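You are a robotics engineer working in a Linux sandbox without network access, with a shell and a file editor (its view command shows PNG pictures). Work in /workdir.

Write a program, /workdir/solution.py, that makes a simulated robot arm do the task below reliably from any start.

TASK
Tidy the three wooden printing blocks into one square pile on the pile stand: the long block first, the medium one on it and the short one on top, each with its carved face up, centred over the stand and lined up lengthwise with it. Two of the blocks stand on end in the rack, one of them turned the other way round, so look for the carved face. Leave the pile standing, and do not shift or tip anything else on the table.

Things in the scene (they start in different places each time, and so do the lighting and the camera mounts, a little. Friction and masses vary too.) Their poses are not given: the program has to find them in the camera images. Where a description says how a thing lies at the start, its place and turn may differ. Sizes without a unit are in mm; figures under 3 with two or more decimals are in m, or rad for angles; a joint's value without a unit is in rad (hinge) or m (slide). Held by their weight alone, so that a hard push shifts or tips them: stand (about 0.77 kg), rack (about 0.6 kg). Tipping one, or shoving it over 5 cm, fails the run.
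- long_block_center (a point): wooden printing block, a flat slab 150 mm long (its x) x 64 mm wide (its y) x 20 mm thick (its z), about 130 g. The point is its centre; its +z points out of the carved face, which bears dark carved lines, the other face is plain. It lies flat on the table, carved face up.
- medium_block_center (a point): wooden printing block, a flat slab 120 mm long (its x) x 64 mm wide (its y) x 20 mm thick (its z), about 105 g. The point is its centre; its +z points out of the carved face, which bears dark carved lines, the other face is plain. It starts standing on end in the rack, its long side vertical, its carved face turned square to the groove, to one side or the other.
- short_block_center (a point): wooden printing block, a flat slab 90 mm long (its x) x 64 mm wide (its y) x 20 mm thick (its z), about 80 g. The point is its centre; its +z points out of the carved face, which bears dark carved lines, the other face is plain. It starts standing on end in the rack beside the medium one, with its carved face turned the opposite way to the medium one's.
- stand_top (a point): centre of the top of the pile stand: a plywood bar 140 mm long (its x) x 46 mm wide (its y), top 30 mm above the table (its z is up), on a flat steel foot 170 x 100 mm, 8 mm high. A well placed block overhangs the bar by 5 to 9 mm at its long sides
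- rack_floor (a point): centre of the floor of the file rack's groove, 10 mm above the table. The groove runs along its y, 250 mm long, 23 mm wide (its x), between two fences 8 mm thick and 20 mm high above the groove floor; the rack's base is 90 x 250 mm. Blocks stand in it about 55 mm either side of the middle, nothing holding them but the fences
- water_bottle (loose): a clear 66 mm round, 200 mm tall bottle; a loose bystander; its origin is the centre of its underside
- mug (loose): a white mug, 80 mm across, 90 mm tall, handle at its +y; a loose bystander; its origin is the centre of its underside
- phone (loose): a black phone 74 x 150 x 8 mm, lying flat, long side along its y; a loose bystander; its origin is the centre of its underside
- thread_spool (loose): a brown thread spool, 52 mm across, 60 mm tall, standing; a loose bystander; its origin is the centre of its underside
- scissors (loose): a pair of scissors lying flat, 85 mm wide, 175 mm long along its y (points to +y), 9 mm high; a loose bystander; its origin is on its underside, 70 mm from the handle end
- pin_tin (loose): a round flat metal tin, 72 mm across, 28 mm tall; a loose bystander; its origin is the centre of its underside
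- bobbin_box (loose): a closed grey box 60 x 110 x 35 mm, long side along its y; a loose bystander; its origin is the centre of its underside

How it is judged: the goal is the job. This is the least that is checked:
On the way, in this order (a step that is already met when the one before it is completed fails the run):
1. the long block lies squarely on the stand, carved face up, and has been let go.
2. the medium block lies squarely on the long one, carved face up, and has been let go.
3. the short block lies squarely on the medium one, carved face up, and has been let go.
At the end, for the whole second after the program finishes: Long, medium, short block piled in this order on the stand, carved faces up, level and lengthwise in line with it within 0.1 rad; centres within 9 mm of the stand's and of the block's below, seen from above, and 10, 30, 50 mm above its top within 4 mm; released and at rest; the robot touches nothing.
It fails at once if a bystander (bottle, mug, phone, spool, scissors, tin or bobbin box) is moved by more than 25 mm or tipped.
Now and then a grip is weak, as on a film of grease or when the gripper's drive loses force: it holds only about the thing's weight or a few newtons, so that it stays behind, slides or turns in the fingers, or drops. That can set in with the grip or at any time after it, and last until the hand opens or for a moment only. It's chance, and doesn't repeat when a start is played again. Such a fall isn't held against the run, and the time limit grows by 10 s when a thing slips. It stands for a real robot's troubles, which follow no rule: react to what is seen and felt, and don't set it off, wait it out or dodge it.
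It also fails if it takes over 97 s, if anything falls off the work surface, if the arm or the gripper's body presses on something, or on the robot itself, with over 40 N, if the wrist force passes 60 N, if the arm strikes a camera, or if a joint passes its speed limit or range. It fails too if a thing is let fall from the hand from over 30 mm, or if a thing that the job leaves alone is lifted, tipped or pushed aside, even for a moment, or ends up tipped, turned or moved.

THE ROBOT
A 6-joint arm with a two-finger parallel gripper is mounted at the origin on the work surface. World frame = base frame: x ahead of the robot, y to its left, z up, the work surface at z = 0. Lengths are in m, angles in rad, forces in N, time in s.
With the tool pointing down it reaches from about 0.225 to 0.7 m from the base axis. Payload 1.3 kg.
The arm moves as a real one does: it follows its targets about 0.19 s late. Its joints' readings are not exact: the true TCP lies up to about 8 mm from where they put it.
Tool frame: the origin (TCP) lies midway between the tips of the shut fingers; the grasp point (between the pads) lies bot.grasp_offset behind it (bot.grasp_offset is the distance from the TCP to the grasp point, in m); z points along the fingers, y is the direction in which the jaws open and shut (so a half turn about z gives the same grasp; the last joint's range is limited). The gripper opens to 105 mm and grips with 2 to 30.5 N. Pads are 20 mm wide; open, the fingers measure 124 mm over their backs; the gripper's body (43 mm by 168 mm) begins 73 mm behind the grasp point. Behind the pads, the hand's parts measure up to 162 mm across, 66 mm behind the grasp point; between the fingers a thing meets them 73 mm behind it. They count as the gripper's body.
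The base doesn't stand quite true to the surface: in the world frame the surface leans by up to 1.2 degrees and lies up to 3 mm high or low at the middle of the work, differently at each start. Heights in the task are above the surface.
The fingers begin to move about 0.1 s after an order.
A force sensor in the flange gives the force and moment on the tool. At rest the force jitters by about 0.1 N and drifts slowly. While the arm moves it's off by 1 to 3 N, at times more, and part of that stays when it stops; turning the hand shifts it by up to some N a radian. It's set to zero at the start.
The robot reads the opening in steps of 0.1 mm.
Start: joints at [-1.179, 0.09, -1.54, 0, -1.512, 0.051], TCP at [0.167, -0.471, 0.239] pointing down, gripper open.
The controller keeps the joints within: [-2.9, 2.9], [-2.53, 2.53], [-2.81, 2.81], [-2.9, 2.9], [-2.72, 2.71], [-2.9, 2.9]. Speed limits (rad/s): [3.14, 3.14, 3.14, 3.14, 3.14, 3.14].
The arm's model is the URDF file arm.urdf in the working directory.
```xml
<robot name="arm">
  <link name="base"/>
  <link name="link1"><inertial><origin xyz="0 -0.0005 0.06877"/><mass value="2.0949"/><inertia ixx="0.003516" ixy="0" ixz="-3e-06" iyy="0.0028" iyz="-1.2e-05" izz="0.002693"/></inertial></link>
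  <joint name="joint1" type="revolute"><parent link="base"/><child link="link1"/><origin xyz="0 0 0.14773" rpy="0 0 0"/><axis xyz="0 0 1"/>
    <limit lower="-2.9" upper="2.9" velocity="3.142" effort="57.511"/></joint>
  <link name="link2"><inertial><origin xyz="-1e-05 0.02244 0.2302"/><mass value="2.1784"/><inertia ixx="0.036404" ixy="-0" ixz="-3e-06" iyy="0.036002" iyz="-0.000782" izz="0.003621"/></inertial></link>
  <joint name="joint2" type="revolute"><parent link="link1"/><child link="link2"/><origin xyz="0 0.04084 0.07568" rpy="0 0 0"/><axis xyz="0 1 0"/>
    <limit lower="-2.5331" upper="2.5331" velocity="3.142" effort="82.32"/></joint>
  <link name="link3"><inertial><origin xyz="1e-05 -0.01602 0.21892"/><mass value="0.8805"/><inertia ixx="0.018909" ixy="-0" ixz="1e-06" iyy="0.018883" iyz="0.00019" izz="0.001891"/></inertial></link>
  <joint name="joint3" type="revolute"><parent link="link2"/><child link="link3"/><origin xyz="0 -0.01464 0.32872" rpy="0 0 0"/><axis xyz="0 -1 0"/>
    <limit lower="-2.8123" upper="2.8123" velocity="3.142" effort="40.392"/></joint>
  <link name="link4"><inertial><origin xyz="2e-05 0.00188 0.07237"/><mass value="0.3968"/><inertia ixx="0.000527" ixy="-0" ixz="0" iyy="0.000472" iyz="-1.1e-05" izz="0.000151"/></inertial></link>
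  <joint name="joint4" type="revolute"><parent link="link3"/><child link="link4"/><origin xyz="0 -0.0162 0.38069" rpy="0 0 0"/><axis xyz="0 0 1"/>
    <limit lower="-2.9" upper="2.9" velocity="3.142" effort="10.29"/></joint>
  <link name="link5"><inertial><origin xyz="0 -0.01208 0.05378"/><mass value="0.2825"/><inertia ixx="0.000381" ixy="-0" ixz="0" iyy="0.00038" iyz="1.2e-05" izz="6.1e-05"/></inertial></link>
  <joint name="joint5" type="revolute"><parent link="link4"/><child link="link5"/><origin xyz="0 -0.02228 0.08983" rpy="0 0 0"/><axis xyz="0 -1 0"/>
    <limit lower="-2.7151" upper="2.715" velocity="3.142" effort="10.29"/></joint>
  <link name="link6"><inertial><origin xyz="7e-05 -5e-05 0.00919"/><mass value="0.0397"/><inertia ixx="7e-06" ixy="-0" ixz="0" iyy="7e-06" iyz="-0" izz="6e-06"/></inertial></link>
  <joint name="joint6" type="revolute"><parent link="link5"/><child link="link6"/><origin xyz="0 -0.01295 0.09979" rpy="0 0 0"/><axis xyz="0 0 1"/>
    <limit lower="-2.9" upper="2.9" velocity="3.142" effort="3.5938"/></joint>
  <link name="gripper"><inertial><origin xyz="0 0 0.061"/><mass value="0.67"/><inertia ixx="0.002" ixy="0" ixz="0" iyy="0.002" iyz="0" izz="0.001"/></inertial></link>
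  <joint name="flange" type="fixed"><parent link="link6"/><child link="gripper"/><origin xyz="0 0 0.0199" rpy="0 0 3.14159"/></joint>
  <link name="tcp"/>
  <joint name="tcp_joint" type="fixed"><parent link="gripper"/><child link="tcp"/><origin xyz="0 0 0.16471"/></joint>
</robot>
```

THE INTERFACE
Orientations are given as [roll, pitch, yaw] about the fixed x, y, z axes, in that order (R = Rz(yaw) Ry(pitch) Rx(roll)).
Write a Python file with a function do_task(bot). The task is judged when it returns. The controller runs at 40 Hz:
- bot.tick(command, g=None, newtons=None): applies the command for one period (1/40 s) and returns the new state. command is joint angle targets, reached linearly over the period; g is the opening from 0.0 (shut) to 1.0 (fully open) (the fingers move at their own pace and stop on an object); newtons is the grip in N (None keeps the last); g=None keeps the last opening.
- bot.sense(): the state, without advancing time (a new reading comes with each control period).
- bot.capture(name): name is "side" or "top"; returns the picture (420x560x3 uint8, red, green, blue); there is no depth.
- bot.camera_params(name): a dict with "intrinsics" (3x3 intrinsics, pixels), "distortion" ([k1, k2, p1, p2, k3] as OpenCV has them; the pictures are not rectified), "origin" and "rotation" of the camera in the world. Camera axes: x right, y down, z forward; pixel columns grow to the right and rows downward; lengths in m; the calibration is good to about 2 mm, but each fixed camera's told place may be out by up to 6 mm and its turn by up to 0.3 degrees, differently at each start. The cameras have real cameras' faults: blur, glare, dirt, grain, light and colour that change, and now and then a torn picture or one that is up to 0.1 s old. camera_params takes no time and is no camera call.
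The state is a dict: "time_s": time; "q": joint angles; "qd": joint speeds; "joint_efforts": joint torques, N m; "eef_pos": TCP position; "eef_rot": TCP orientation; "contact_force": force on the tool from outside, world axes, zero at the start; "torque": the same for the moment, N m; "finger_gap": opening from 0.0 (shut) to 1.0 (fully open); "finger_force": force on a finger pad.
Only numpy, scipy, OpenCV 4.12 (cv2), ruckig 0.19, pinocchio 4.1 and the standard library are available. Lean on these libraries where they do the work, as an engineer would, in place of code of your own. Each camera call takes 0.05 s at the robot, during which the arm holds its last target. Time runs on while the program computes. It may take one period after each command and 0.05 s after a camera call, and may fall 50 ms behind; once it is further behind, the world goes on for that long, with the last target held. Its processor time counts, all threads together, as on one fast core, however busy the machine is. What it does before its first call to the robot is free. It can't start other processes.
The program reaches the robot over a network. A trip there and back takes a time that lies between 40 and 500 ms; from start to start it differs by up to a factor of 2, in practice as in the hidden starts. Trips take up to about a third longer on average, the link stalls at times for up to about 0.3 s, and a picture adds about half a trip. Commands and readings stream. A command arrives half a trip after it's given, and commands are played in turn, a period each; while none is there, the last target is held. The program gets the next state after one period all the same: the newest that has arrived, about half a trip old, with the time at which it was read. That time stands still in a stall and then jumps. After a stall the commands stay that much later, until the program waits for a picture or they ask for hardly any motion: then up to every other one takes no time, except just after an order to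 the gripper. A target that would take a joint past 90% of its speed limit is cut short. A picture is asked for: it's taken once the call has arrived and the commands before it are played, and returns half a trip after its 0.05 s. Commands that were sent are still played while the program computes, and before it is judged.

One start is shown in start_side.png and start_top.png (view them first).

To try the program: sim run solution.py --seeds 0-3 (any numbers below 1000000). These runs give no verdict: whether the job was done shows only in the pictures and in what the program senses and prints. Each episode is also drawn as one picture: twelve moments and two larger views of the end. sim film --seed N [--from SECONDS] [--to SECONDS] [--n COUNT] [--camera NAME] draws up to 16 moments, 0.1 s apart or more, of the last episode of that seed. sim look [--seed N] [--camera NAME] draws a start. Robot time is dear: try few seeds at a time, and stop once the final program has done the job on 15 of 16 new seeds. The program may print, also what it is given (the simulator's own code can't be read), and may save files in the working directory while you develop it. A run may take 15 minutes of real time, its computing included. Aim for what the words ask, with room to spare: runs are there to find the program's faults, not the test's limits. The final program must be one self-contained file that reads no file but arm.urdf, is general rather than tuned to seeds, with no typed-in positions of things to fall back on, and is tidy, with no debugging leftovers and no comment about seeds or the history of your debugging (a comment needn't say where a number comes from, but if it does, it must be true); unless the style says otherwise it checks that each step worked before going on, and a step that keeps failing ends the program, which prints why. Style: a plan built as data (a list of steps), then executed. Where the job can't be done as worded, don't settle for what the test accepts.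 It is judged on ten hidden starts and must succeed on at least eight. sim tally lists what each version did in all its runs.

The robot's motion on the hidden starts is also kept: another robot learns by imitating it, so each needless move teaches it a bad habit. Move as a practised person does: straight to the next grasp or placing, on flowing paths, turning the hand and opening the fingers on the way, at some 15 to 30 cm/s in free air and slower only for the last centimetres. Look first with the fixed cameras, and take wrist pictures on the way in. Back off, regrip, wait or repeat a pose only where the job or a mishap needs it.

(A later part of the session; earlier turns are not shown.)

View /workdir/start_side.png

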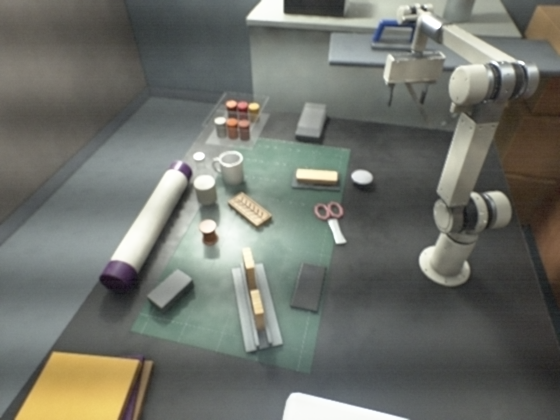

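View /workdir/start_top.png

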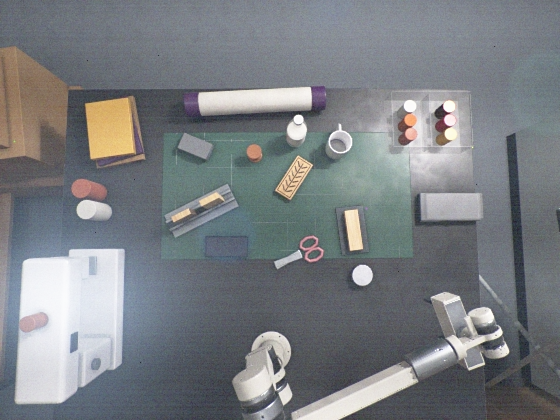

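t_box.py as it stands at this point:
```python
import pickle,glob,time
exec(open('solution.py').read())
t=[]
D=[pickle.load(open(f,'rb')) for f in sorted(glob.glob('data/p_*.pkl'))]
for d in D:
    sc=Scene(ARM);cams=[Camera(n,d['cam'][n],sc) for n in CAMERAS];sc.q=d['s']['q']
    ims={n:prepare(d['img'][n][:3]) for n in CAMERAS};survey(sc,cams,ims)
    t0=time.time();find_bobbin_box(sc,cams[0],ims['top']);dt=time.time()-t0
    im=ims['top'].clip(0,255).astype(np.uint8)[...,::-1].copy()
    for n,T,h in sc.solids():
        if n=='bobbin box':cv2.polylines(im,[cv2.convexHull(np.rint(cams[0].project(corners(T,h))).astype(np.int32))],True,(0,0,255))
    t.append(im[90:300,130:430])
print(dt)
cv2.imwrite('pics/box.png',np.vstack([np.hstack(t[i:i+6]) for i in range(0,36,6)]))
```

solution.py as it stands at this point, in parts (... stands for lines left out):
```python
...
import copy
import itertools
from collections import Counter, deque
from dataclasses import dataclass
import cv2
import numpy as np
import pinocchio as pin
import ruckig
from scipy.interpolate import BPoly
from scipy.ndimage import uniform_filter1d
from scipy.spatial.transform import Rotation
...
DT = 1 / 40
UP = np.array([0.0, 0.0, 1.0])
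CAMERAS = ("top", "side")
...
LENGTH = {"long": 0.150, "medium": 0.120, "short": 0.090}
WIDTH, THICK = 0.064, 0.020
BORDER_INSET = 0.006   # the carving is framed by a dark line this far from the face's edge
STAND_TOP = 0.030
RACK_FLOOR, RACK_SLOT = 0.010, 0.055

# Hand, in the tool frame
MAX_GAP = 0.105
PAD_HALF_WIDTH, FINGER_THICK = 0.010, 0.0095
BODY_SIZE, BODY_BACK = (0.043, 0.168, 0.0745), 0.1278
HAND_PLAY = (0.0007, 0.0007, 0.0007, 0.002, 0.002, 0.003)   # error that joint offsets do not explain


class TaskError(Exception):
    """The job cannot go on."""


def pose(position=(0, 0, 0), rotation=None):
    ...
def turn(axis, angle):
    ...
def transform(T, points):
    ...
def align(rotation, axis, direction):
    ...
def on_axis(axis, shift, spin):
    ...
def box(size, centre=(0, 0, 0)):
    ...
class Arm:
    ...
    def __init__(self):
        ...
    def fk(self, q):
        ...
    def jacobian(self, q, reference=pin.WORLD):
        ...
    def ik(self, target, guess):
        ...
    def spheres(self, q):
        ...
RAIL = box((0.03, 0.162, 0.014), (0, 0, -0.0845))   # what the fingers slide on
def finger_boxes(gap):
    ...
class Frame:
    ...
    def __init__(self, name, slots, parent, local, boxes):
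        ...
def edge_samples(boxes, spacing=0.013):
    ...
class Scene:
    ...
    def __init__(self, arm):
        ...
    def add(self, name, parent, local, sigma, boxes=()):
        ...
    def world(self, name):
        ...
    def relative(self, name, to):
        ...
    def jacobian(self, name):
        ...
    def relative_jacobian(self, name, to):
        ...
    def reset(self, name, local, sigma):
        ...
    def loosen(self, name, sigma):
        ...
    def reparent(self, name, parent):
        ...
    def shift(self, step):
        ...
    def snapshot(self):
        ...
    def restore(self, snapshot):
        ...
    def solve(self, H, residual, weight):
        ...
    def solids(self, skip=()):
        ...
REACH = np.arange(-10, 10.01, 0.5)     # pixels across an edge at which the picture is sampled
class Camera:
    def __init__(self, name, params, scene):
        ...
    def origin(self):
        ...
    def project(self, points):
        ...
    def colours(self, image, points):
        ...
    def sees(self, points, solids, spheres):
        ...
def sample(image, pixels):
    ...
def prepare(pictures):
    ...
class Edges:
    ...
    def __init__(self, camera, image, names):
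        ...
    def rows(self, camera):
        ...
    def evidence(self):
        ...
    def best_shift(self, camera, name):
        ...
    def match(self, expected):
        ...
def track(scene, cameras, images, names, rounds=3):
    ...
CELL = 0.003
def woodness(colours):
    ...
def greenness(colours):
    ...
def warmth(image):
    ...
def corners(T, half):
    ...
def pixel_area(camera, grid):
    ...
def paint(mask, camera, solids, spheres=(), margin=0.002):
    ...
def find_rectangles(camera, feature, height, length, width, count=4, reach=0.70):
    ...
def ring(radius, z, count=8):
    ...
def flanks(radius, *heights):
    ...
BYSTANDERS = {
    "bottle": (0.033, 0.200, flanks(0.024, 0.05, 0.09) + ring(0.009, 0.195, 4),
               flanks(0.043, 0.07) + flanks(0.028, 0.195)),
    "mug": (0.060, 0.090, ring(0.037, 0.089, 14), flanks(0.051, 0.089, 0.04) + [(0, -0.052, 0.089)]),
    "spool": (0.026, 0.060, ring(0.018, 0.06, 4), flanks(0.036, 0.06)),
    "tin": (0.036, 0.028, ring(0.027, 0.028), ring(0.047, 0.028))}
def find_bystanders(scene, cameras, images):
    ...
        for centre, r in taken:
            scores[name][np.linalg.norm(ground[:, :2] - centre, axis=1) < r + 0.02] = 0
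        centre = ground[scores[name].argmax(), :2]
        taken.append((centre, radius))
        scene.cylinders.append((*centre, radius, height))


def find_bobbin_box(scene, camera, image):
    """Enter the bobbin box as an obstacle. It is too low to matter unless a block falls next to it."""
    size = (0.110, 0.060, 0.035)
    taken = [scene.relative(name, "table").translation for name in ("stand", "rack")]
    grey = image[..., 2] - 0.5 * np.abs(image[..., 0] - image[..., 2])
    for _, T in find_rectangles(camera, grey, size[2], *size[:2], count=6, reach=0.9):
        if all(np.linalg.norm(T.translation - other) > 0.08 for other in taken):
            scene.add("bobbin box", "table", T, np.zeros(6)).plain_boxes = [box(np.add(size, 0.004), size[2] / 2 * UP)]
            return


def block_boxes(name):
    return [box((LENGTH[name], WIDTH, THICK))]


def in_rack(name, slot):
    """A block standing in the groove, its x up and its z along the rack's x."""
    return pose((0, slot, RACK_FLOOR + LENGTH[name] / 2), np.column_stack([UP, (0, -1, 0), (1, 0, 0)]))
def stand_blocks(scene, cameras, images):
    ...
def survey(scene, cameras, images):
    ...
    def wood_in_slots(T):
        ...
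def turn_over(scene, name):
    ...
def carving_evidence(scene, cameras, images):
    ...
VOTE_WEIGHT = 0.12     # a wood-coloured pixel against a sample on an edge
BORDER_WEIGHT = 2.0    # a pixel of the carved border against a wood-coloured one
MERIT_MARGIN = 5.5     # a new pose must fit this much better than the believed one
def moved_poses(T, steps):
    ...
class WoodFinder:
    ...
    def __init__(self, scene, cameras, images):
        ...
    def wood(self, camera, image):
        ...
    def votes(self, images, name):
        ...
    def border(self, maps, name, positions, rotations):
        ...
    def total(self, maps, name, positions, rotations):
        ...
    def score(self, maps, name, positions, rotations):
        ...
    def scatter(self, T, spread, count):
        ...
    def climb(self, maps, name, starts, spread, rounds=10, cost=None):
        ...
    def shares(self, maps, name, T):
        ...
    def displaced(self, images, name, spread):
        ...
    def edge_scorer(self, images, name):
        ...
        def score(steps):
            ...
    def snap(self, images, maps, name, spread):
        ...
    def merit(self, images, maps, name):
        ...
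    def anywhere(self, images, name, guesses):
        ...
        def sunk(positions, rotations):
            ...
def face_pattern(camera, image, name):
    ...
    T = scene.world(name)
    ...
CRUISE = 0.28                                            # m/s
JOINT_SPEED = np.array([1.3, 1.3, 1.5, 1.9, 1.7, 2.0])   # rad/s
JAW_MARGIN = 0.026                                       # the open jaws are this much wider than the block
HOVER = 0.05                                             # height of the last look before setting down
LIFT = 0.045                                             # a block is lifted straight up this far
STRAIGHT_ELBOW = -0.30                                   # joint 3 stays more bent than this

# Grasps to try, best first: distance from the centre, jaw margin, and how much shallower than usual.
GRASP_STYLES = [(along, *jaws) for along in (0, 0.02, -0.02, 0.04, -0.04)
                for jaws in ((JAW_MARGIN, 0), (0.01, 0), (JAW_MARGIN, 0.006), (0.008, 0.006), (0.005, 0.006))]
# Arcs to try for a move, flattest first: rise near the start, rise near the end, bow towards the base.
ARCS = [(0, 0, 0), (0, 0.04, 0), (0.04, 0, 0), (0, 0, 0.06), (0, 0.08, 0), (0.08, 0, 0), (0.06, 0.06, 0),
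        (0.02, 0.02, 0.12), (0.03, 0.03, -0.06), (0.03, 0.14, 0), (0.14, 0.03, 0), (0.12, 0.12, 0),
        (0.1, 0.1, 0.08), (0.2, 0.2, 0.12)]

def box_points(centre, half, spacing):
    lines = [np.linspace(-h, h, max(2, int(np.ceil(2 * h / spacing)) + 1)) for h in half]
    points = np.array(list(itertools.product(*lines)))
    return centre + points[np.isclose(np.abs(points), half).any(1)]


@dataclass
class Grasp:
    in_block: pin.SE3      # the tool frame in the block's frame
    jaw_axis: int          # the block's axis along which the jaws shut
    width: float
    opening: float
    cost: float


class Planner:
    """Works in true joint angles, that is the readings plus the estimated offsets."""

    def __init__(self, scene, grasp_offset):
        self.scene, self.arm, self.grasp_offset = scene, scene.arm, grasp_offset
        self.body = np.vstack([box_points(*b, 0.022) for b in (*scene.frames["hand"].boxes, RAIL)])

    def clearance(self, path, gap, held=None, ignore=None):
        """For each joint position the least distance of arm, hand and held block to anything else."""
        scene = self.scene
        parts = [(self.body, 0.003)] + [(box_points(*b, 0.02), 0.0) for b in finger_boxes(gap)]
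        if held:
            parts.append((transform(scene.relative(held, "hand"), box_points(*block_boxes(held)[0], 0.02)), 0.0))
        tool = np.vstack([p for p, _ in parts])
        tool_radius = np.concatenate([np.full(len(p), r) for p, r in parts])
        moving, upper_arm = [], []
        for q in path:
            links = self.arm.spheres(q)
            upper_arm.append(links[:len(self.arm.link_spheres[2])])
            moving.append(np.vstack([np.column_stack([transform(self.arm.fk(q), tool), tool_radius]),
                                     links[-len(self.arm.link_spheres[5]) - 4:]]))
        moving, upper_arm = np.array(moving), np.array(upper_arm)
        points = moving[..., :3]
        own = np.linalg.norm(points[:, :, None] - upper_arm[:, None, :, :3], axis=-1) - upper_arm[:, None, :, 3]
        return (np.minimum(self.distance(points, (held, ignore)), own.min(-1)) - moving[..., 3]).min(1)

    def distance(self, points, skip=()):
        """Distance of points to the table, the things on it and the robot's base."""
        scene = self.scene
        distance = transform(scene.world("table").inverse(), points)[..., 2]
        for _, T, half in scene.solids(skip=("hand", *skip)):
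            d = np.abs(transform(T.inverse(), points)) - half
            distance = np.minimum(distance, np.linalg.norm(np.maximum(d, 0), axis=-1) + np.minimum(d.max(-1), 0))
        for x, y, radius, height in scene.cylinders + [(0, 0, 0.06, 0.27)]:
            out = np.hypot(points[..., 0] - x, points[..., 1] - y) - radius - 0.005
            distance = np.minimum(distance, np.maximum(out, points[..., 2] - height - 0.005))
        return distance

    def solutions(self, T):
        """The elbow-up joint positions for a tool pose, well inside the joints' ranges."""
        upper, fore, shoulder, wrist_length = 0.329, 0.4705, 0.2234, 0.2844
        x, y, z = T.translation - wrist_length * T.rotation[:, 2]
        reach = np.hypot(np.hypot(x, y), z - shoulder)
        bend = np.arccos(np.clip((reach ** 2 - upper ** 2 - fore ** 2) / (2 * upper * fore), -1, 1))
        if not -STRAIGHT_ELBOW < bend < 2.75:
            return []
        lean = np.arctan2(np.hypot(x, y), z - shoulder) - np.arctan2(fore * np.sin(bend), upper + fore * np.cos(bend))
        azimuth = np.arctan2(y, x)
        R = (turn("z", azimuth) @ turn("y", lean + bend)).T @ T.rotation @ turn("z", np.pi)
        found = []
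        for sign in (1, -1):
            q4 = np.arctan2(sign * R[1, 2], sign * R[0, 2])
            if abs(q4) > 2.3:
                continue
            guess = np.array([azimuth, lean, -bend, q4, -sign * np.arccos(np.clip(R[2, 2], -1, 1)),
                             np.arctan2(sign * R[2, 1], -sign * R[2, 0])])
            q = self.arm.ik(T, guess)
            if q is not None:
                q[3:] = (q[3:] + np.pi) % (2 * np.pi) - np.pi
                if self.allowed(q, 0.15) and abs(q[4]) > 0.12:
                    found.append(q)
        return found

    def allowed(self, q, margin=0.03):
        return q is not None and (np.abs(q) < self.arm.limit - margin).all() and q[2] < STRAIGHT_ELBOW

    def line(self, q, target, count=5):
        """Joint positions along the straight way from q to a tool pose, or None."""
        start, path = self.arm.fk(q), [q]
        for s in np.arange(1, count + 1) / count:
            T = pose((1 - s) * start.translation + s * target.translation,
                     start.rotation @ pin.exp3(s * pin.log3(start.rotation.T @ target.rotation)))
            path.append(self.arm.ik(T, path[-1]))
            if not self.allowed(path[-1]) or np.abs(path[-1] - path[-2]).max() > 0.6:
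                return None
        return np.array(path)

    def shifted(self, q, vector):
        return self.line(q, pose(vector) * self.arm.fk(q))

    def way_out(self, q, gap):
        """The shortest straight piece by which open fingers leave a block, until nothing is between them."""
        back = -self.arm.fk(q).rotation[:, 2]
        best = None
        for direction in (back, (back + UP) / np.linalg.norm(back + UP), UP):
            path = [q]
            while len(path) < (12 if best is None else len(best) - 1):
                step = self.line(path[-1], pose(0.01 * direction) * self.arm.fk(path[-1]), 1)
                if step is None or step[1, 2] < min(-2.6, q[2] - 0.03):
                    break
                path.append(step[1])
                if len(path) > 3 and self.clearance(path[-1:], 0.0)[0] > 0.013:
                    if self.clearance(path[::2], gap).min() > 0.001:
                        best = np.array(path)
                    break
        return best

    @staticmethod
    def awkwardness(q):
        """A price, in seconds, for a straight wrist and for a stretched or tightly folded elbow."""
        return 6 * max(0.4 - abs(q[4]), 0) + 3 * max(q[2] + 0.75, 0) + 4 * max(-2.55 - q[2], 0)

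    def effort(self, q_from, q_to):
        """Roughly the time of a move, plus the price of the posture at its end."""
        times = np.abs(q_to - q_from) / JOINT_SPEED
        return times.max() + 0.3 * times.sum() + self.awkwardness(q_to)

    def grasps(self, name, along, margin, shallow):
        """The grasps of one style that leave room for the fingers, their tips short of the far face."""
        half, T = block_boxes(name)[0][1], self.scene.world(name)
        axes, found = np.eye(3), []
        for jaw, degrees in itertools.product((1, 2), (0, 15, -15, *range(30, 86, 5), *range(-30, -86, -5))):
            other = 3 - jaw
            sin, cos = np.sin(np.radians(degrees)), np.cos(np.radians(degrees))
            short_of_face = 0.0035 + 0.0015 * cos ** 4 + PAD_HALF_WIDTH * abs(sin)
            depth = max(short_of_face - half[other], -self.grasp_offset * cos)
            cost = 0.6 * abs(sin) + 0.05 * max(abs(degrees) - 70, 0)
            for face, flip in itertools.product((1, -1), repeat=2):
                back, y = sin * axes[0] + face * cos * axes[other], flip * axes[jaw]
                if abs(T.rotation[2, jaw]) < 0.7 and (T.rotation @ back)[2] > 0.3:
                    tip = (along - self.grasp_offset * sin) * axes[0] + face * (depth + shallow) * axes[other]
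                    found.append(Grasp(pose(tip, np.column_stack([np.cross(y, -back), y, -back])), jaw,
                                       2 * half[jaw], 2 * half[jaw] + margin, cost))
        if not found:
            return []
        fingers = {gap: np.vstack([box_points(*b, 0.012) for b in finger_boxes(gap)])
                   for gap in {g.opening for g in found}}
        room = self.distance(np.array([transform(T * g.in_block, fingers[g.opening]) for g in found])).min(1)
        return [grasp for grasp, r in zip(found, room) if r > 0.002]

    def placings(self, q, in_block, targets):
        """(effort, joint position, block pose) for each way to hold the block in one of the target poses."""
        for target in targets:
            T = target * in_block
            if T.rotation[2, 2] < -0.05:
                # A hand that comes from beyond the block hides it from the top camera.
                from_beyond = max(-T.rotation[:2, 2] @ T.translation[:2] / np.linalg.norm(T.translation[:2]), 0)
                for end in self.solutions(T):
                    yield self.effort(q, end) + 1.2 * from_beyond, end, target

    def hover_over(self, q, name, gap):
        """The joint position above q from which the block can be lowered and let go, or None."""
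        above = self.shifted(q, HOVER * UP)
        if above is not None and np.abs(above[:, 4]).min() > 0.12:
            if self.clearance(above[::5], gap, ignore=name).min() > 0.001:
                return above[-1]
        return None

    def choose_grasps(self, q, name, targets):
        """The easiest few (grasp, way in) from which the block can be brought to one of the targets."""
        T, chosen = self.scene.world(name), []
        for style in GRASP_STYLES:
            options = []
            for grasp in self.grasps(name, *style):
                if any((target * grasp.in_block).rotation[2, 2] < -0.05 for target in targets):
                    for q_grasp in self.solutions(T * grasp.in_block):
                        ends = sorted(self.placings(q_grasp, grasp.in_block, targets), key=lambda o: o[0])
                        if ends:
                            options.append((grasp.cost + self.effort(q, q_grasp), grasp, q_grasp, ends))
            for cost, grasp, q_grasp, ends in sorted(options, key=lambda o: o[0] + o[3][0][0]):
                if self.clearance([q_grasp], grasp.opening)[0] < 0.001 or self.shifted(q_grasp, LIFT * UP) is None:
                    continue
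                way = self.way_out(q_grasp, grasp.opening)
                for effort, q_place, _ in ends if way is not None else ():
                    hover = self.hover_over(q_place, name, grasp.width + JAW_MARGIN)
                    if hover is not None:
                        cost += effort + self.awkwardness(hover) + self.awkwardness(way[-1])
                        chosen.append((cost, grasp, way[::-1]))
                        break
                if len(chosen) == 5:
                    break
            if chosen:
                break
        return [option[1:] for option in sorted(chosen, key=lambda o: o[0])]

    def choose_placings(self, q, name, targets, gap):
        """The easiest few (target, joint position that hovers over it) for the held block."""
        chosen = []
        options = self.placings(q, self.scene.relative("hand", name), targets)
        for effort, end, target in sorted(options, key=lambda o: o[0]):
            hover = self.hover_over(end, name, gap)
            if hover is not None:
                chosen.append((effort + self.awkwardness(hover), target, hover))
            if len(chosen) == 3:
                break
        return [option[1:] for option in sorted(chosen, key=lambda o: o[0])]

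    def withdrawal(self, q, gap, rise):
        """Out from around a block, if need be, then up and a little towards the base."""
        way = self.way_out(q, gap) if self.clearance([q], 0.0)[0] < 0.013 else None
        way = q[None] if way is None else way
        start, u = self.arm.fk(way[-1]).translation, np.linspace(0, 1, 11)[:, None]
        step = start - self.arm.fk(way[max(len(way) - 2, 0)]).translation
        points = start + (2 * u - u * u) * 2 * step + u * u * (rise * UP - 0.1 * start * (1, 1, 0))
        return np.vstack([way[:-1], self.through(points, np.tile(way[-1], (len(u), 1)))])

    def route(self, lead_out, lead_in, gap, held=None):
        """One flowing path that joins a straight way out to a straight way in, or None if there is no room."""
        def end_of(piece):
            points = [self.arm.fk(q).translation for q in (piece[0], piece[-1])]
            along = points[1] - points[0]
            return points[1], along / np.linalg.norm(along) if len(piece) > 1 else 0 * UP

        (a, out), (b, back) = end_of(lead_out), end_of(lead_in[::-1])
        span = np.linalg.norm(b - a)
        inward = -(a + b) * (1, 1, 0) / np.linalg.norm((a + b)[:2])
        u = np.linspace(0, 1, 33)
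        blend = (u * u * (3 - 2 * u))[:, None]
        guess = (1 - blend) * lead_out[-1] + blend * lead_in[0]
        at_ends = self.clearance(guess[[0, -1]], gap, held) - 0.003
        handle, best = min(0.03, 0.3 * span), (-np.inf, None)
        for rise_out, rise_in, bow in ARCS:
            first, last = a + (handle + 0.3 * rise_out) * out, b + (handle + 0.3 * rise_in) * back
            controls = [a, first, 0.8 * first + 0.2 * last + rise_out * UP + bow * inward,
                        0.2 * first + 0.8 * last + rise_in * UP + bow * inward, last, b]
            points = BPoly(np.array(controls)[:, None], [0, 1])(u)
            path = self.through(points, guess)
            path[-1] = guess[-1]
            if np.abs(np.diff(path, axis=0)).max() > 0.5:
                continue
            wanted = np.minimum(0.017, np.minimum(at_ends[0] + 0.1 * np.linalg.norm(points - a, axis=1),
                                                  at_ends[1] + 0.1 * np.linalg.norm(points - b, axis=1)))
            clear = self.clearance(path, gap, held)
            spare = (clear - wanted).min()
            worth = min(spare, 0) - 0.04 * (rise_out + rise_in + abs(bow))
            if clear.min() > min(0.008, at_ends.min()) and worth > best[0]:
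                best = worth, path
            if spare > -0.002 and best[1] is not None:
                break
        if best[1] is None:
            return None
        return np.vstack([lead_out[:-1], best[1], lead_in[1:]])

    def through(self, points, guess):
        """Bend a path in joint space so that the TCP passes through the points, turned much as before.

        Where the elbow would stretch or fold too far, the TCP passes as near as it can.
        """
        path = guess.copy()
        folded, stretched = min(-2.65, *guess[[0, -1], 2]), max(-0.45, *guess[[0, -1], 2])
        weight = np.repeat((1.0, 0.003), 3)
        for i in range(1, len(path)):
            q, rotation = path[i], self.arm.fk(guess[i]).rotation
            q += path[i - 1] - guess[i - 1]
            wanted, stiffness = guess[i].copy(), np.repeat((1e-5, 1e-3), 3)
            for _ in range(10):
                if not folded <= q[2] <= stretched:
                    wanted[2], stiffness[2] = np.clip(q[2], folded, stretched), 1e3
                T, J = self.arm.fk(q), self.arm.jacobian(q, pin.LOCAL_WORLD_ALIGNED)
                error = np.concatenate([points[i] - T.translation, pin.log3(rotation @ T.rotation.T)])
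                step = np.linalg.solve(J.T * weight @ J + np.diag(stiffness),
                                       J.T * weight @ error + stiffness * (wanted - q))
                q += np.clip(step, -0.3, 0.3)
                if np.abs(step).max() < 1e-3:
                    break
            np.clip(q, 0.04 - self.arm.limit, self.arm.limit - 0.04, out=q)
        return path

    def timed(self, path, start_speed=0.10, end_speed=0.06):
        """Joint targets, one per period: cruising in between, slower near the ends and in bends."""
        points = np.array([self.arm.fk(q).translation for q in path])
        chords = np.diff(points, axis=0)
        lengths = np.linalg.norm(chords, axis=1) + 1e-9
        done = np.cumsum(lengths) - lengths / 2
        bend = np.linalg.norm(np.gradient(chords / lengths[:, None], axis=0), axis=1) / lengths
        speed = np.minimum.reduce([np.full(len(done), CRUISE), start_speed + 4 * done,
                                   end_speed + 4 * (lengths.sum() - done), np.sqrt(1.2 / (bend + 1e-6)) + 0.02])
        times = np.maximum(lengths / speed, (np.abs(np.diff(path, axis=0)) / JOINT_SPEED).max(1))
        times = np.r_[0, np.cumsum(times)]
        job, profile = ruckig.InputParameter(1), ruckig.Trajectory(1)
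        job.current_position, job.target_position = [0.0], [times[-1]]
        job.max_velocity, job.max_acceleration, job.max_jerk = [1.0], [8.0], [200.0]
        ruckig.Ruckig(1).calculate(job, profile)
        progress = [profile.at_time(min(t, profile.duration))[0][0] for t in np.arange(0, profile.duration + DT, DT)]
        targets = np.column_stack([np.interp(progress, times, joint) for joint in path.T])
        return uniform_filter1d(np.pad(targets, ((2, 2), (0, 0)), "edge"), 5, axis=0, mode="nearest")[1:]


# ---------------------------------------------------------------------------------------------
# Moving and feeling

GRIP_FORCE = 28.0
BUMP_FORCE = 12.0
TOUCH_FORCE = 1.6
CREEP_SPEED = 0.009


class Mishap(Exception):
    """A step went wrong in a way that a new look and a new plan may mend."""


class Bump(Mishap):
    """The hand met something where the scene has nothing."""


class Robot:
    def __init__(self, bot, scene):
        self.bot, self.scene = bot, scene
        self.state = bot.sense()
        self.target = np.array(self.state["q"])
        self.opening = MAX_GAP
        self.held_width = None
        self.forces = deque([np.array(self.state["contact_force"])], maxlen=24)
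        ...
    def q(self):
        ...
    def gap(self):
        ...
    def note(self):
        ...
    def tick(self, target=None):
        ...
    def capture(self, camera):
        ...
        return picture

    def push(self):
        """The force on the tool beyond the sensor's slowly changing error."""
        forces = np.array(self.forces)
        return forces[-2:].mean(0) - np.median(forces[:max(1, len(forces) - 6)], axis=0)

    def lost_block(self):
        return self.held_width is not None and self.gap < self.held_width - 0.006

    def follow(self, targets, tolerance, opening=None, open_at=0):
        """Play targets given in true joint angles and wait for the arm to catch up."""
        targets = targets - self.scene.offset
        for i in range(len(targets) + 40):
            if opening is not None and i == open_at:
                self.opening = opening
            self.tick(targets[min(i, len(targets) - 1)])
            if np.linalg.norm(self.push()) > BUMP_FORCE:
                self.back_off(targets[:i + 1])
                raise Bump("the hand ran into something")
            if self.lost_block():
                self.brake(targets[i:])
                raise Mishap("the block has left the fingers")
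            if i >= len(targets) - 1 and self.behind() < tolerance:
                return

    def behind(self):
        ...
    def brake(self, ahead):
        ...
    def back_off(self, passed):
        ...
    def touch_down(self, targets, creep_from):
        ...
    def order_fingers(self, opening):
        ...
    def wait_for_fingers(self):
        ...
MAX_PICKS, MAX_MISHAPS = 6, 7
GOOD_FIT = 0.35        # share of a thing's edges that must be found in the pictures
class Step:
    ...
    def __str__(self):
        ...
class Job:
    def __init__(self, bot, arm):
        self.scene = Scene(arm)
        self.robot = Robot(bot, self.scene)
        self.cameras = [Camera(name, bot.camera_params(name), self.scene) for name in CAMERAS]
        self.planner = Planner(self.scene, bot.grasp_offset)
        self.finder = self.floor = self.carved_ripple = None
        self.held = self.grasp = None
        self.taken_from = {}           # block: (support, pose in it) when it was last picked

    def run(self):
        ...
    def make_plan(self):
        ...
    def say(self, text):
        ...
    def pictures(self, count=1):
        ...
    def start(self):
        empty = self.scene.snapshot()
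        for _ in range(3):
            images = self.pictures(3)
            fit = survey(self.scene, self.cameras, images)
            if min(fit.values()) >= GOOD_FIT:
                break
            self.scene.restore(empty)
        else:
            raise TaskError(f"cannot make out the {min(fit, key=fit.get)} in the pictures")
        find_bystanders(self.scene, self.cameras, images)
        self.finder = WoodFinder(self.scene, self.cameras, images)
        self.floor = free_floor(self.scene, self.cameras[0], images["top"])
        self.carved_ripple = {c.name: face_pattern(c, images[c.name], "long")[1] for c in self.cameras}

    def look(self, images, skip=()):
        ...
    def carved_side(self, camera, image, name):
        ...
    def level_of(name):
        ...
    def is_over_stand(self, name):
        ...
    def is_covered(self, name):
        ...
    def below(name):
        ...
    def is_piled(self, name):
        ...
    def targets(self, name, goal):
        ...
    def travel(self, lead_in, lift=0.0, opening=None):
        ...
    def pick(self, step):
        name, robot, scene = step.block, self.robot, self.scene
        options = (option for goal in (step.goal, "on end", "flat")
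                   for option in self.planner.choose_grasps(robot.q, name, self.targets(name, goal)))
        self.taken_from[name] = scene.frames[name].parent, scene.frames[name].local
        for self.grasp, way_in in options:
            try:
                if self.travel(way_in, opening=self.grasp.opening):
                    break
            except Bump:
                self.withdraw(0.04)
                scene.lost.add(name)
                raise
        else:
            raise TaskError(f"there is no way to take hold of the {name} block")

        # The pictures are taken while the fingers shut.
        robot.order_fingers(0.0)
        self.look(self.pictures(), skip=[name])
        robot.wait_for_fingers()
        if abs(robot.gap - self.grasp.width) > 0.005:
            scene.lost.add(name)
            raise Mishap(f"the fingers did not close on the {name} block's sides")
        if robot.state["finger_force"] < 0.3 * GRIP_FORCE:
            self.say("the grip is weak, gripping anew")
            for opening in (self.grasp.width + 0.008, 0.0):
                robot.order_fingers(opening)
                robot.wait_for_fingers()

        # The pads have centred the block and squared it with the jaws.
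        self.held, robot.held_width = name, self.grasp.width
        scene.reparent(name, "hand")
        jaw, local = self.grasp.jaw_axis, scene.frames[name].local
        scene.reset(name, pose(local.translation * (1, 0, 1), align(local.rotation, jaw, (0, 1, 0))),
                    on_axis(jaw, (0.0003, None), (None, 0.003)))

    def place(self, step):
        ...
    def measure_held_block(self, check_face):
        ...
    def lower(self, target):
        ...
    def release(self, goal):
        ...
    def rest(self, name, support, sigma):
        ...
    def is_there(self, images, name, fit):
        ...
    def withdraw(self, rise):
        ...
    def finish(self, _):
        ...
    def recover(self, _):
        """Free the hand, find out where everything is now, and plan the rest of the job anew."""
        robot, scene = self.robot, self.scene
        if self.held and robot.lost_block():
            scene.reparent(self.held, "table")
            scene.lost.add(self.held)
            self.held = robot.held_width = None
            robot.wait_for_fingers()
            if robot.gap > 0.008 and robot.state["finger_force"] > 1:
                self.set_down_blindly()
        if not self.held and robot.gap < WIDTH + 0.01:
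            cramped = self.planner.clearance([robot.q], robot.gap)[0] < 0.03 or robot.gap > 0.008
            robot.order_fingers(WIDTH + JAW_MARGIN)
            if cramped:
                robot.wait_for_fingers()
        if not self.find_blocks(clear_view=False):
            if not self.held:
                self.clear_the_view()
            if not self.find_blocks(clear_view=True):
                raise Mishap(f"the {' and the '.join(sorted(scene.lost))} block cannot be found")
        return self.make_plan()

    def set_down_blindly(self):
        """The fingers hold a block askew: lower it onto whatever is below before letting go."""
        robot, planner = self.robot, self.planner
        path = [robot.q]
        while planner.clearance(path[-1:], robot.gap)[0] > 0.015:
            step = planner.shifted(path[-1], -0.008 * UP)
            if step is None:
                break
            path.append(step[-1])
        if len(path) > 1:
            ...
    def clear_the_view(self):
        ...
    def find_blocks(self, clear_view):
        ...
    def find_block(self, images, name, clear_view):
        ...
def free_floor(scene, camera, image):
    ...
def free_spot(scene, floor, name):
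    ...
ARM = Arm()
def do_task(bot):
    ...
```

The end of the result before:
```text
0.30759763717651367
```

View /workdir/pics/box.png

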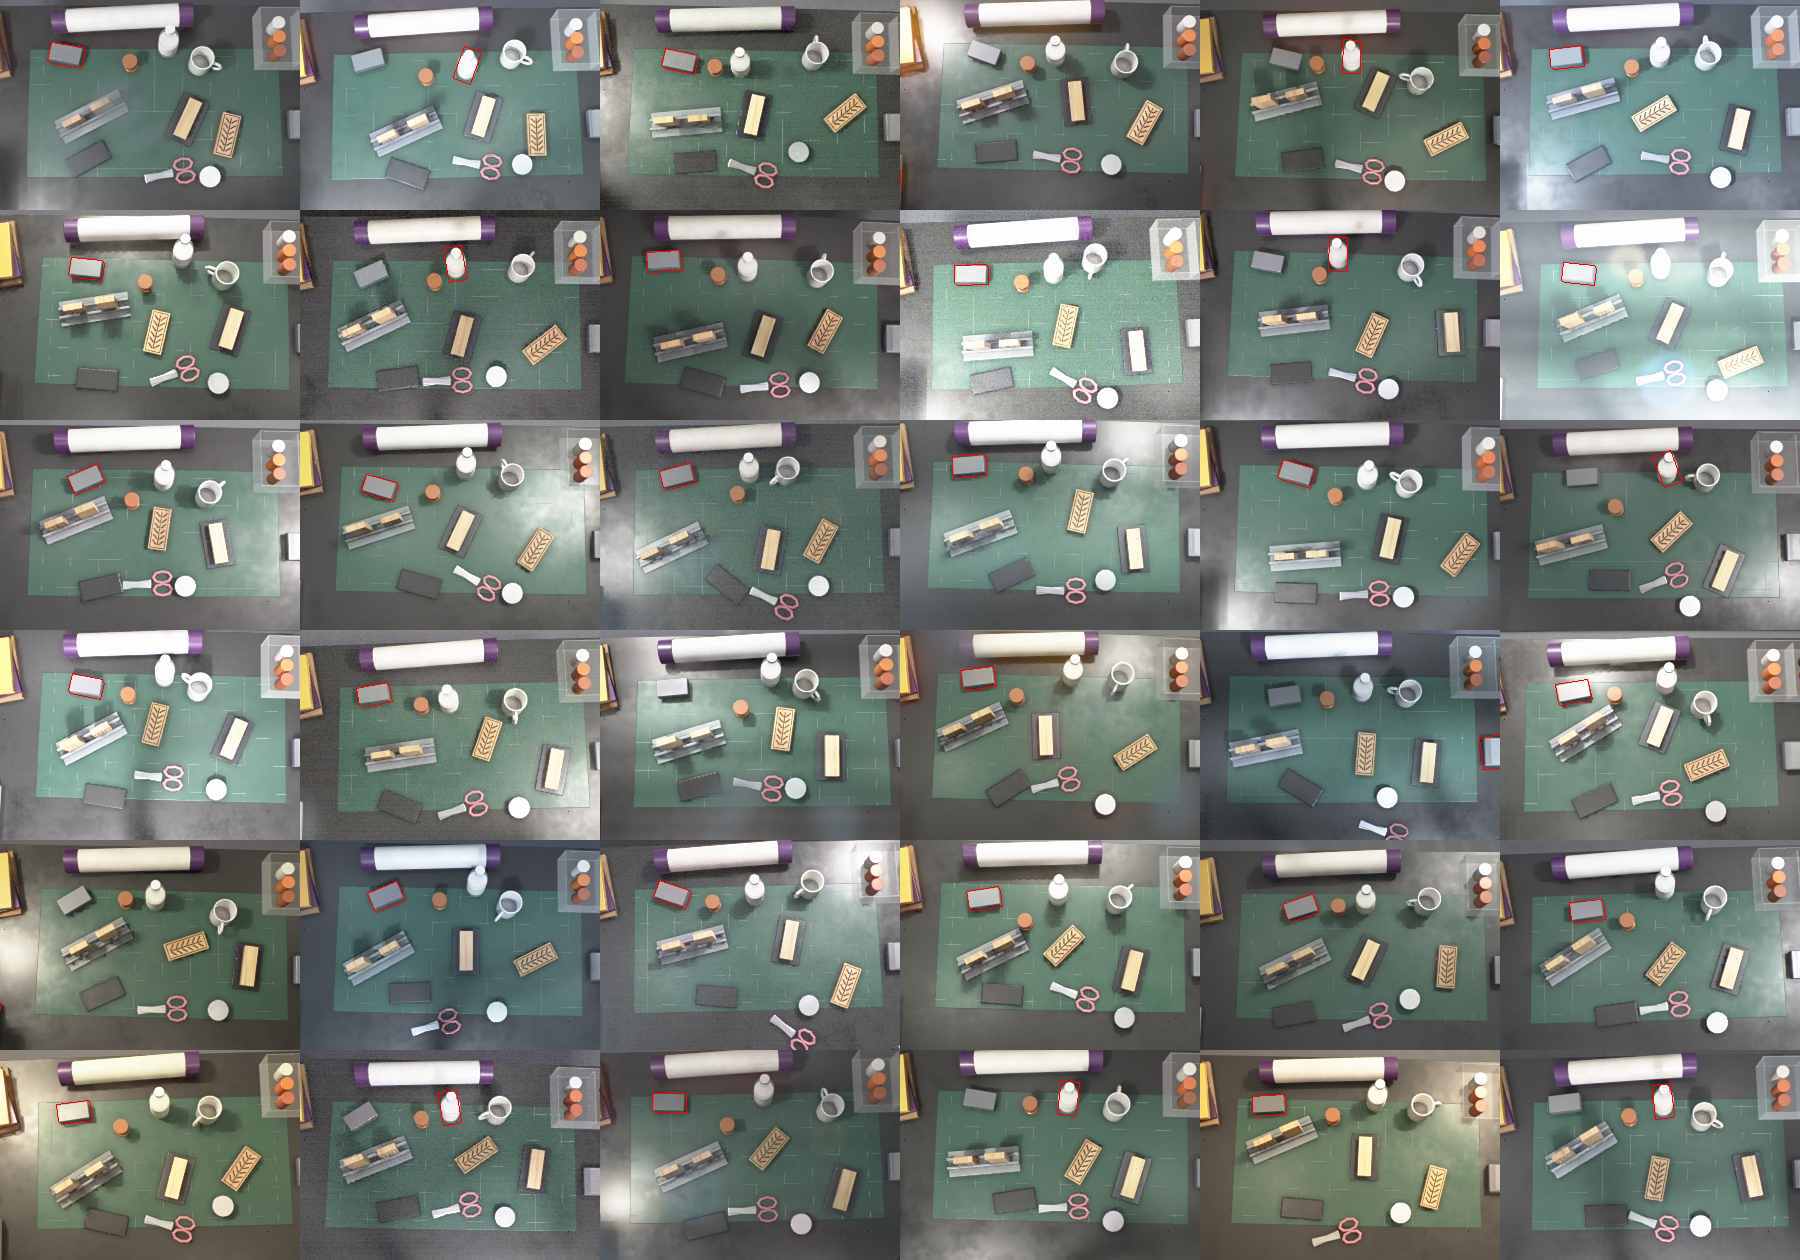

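```bash
cd /workdir; export OMP_NUM_THREADS=1
python - <<'E'
s=open('solution.py').read()
def sub(a,b):
    global s
    assert s.count(a)==1,(s.count(a),a)
    s=s.replace(a,b)
a=s.index("def find_bobbin_box");b=s.index("def block_boxes")
s=s[:a]+'''def find_bobbin_box(scene, camera, image):
    """Enter the bobbin box as an obstacle. It is too low to matter unless a block falls next to it."""
    size = (0.110, 0.060, 0.035)
    taken = [scene.world(name).translation[:2] for name in ("stand", "rack")] + [c[:2] for c in scene.cylinders]
    grey = image[..., 2] - 0.5 * np.abs(image[..., 0] - image[..., 2])
    for _, T in find_rectangles(camera, grey, size[2], *size[:2], count=12, reach=0.88):
        centre = scene.world("table").act(T.translation)[:2]
        if abs(centre[1]) < 0.45 and np.linalg.norm(taken - centre, axis=1).min() > 0.08:
            scene.add("bobbin box", "table", T, np.zeros(6)).plain_boxes = [box(np.add(size, 0.004), size[2] / 2 * UP)]
            return


'''+s[b:]
sub('''    """The hand met something where the scene has nothing."""
''','''    """The hand met something where the scene has nothing."""

    def __init__(self, fingertip):
        super().__init__("the hand ran into something")
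        self.fingertip = fingertip
''')
sub('''                self.back_off(targets[:i + 1])
                raise Bump("the hand ran into something")
''','''                bump = Bump(self.touching_fingertip())
                self.back_off(targets[:i + 1])
                raise bump
''')
sub('''    def lost_block(self):''','''    def touching_fingertip(self):
        """The place of the fingertip at which the push best explains the moment on the flange."""
        hand, y = self.scene.world("hand"), (self.gap + FINGER_THICK) / 2
        tips, flange = transform(hand, np.array([(0, -y, 0), (0, y, 0)])), hand.act(-FLANGE_BACK * UP)
        return tips[np.linalg.norm(np.cross(tips - flange, self.push()) - self.state["torque"], axis=1).argmin()]

    def lost_block(self):''')
sub("BODY_SIZE, BODY_BACK = (0.043, 0.168, 0.0745), 0.1278\n","BODY_SIZE, BODY_BACK, FLANGE_BACK = (0.043, 0.168, 0.0745), 0.1278, 0.1647\n")
sub('''            except Bump:
                self.withdraw(0.04)
''','''            except Bump as bump:
                self.bumped_at = bump.fingertip
                self.withdraw(0.04)
''')
sub('''        self.held = self.grasp = None
''','''        self.first_top_picture = None
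        self.held = self.grasp = self.bumped_at = None
''')
sub('''        self.floor = free_floor(''','''        self.first_top_picture = images["top"]
        self.floor = free_floor(''')
sub('''cannot be found")
        return self.make_plan()
''','''cannot be found")
        self.add_low_obstacles()
        return self.make_plan()

    def add_low_obstacles(self):
        """Enter what may stand in the fingers' way beside a fallen block."""
        scene = self.scene
        if "bobbin box" not in scene.frames:
            find_bobbin_box(scene, self.cameras[0], self.first_top_picture)
        if self.bumped_at is not None and self.planner.distance(self.bumped_at) > 0.009:
            scene.cylinders.append((*self.bumped_at[:2], 0.01, self.bumped_at[2]))
        self.bumped_at = None
''')
sub("for along in (0, 0.02, -0.02, 0.04, -0.04)","for along in (0, 0.02, -0.02, 0.04, -0.04, 0.052, -0.052)")
sub('''        axes, found = np.eye(3), []
''','''        if abs(along) > half[0]:
            return []
        axes, found = np.eye(3), []
''')
open('solution.py','w').write(s)
E
sed -i "s/survey(sc,cams,ims)$/survey(sc,cams,ims);find_bystanders(sc,cams,ims)/" t_box.py; python t_box.py
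cat > t_41.py <<'E'
import pickle,glob,time
exec(open('solution.py').read())
d=pickle.load(open(glob.glob('runs/*220389978*')[0],'rb'))
class B:
    grasp_offset=0.0
    def sense(s):return d['kept'][0]['state']
    def camera_params(s,n):return d['cam'][n]
import re
B.grasp_offset=float(re.findall(r'Planner\(\w+,\s*([\d.]+)',open('t_plan.py').read())[0]);print(B.grasp_offset)
j=Job(B(),ARM);k=d['kept'][0]
j.pictures=lambda c=1:{n:prepare(s) for n,s in zip(CAMERAS,zip(*k['shots']))}
j.start();sc=j.scene
k=[k for k in d['kept'] if 18<k['t']<19][0]
sc.q=k['state']['q'];sc.offset=k['offset']
kk=[k for k in d['kept'] if 22<k['t']<23][0]
for n,(p,T) in kk['frames'].items():sc.frames[n].parent=p;sc.frames[n].local=pin.SE3(T)
j.add_low_obstacles();print(sc.relative('bobbin box','medium'))
t=time.time();o=j.planner.choose_grasps(sc.q+sc.offset,'medium',j.targets('medium','pile'));print(time.time()-t,[(g.in_block.translation.round(3),g.in_block.rotation[:,2].round(2),g.opening) for g,w in o])
E
python t_41.py
```

View /workdir/pics/box.png

```text
0.3269221782684326
0.0115
  R =
    0.161039     0.986948  0.000597144
   -0.986948     0.161039  0.000296965
 0.000196926 -0.000637173            1
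  p =   0.028349 -0.0964702 -0.0101442

0.26413774490356445 [(array([-0.046, -0.   , -0.001]), array([-0.5 , -0.  , -0.87]), np.float64(0.09)), (array([-0.047, -0.   , -0.   ]), array([-0.57, -0.  , -0.82]), np.float64(0.09)), (array([-0.043, -0.   , -0.003]), array([-0.26, -0.  , -0.97]), np.float64(0.09))]
```

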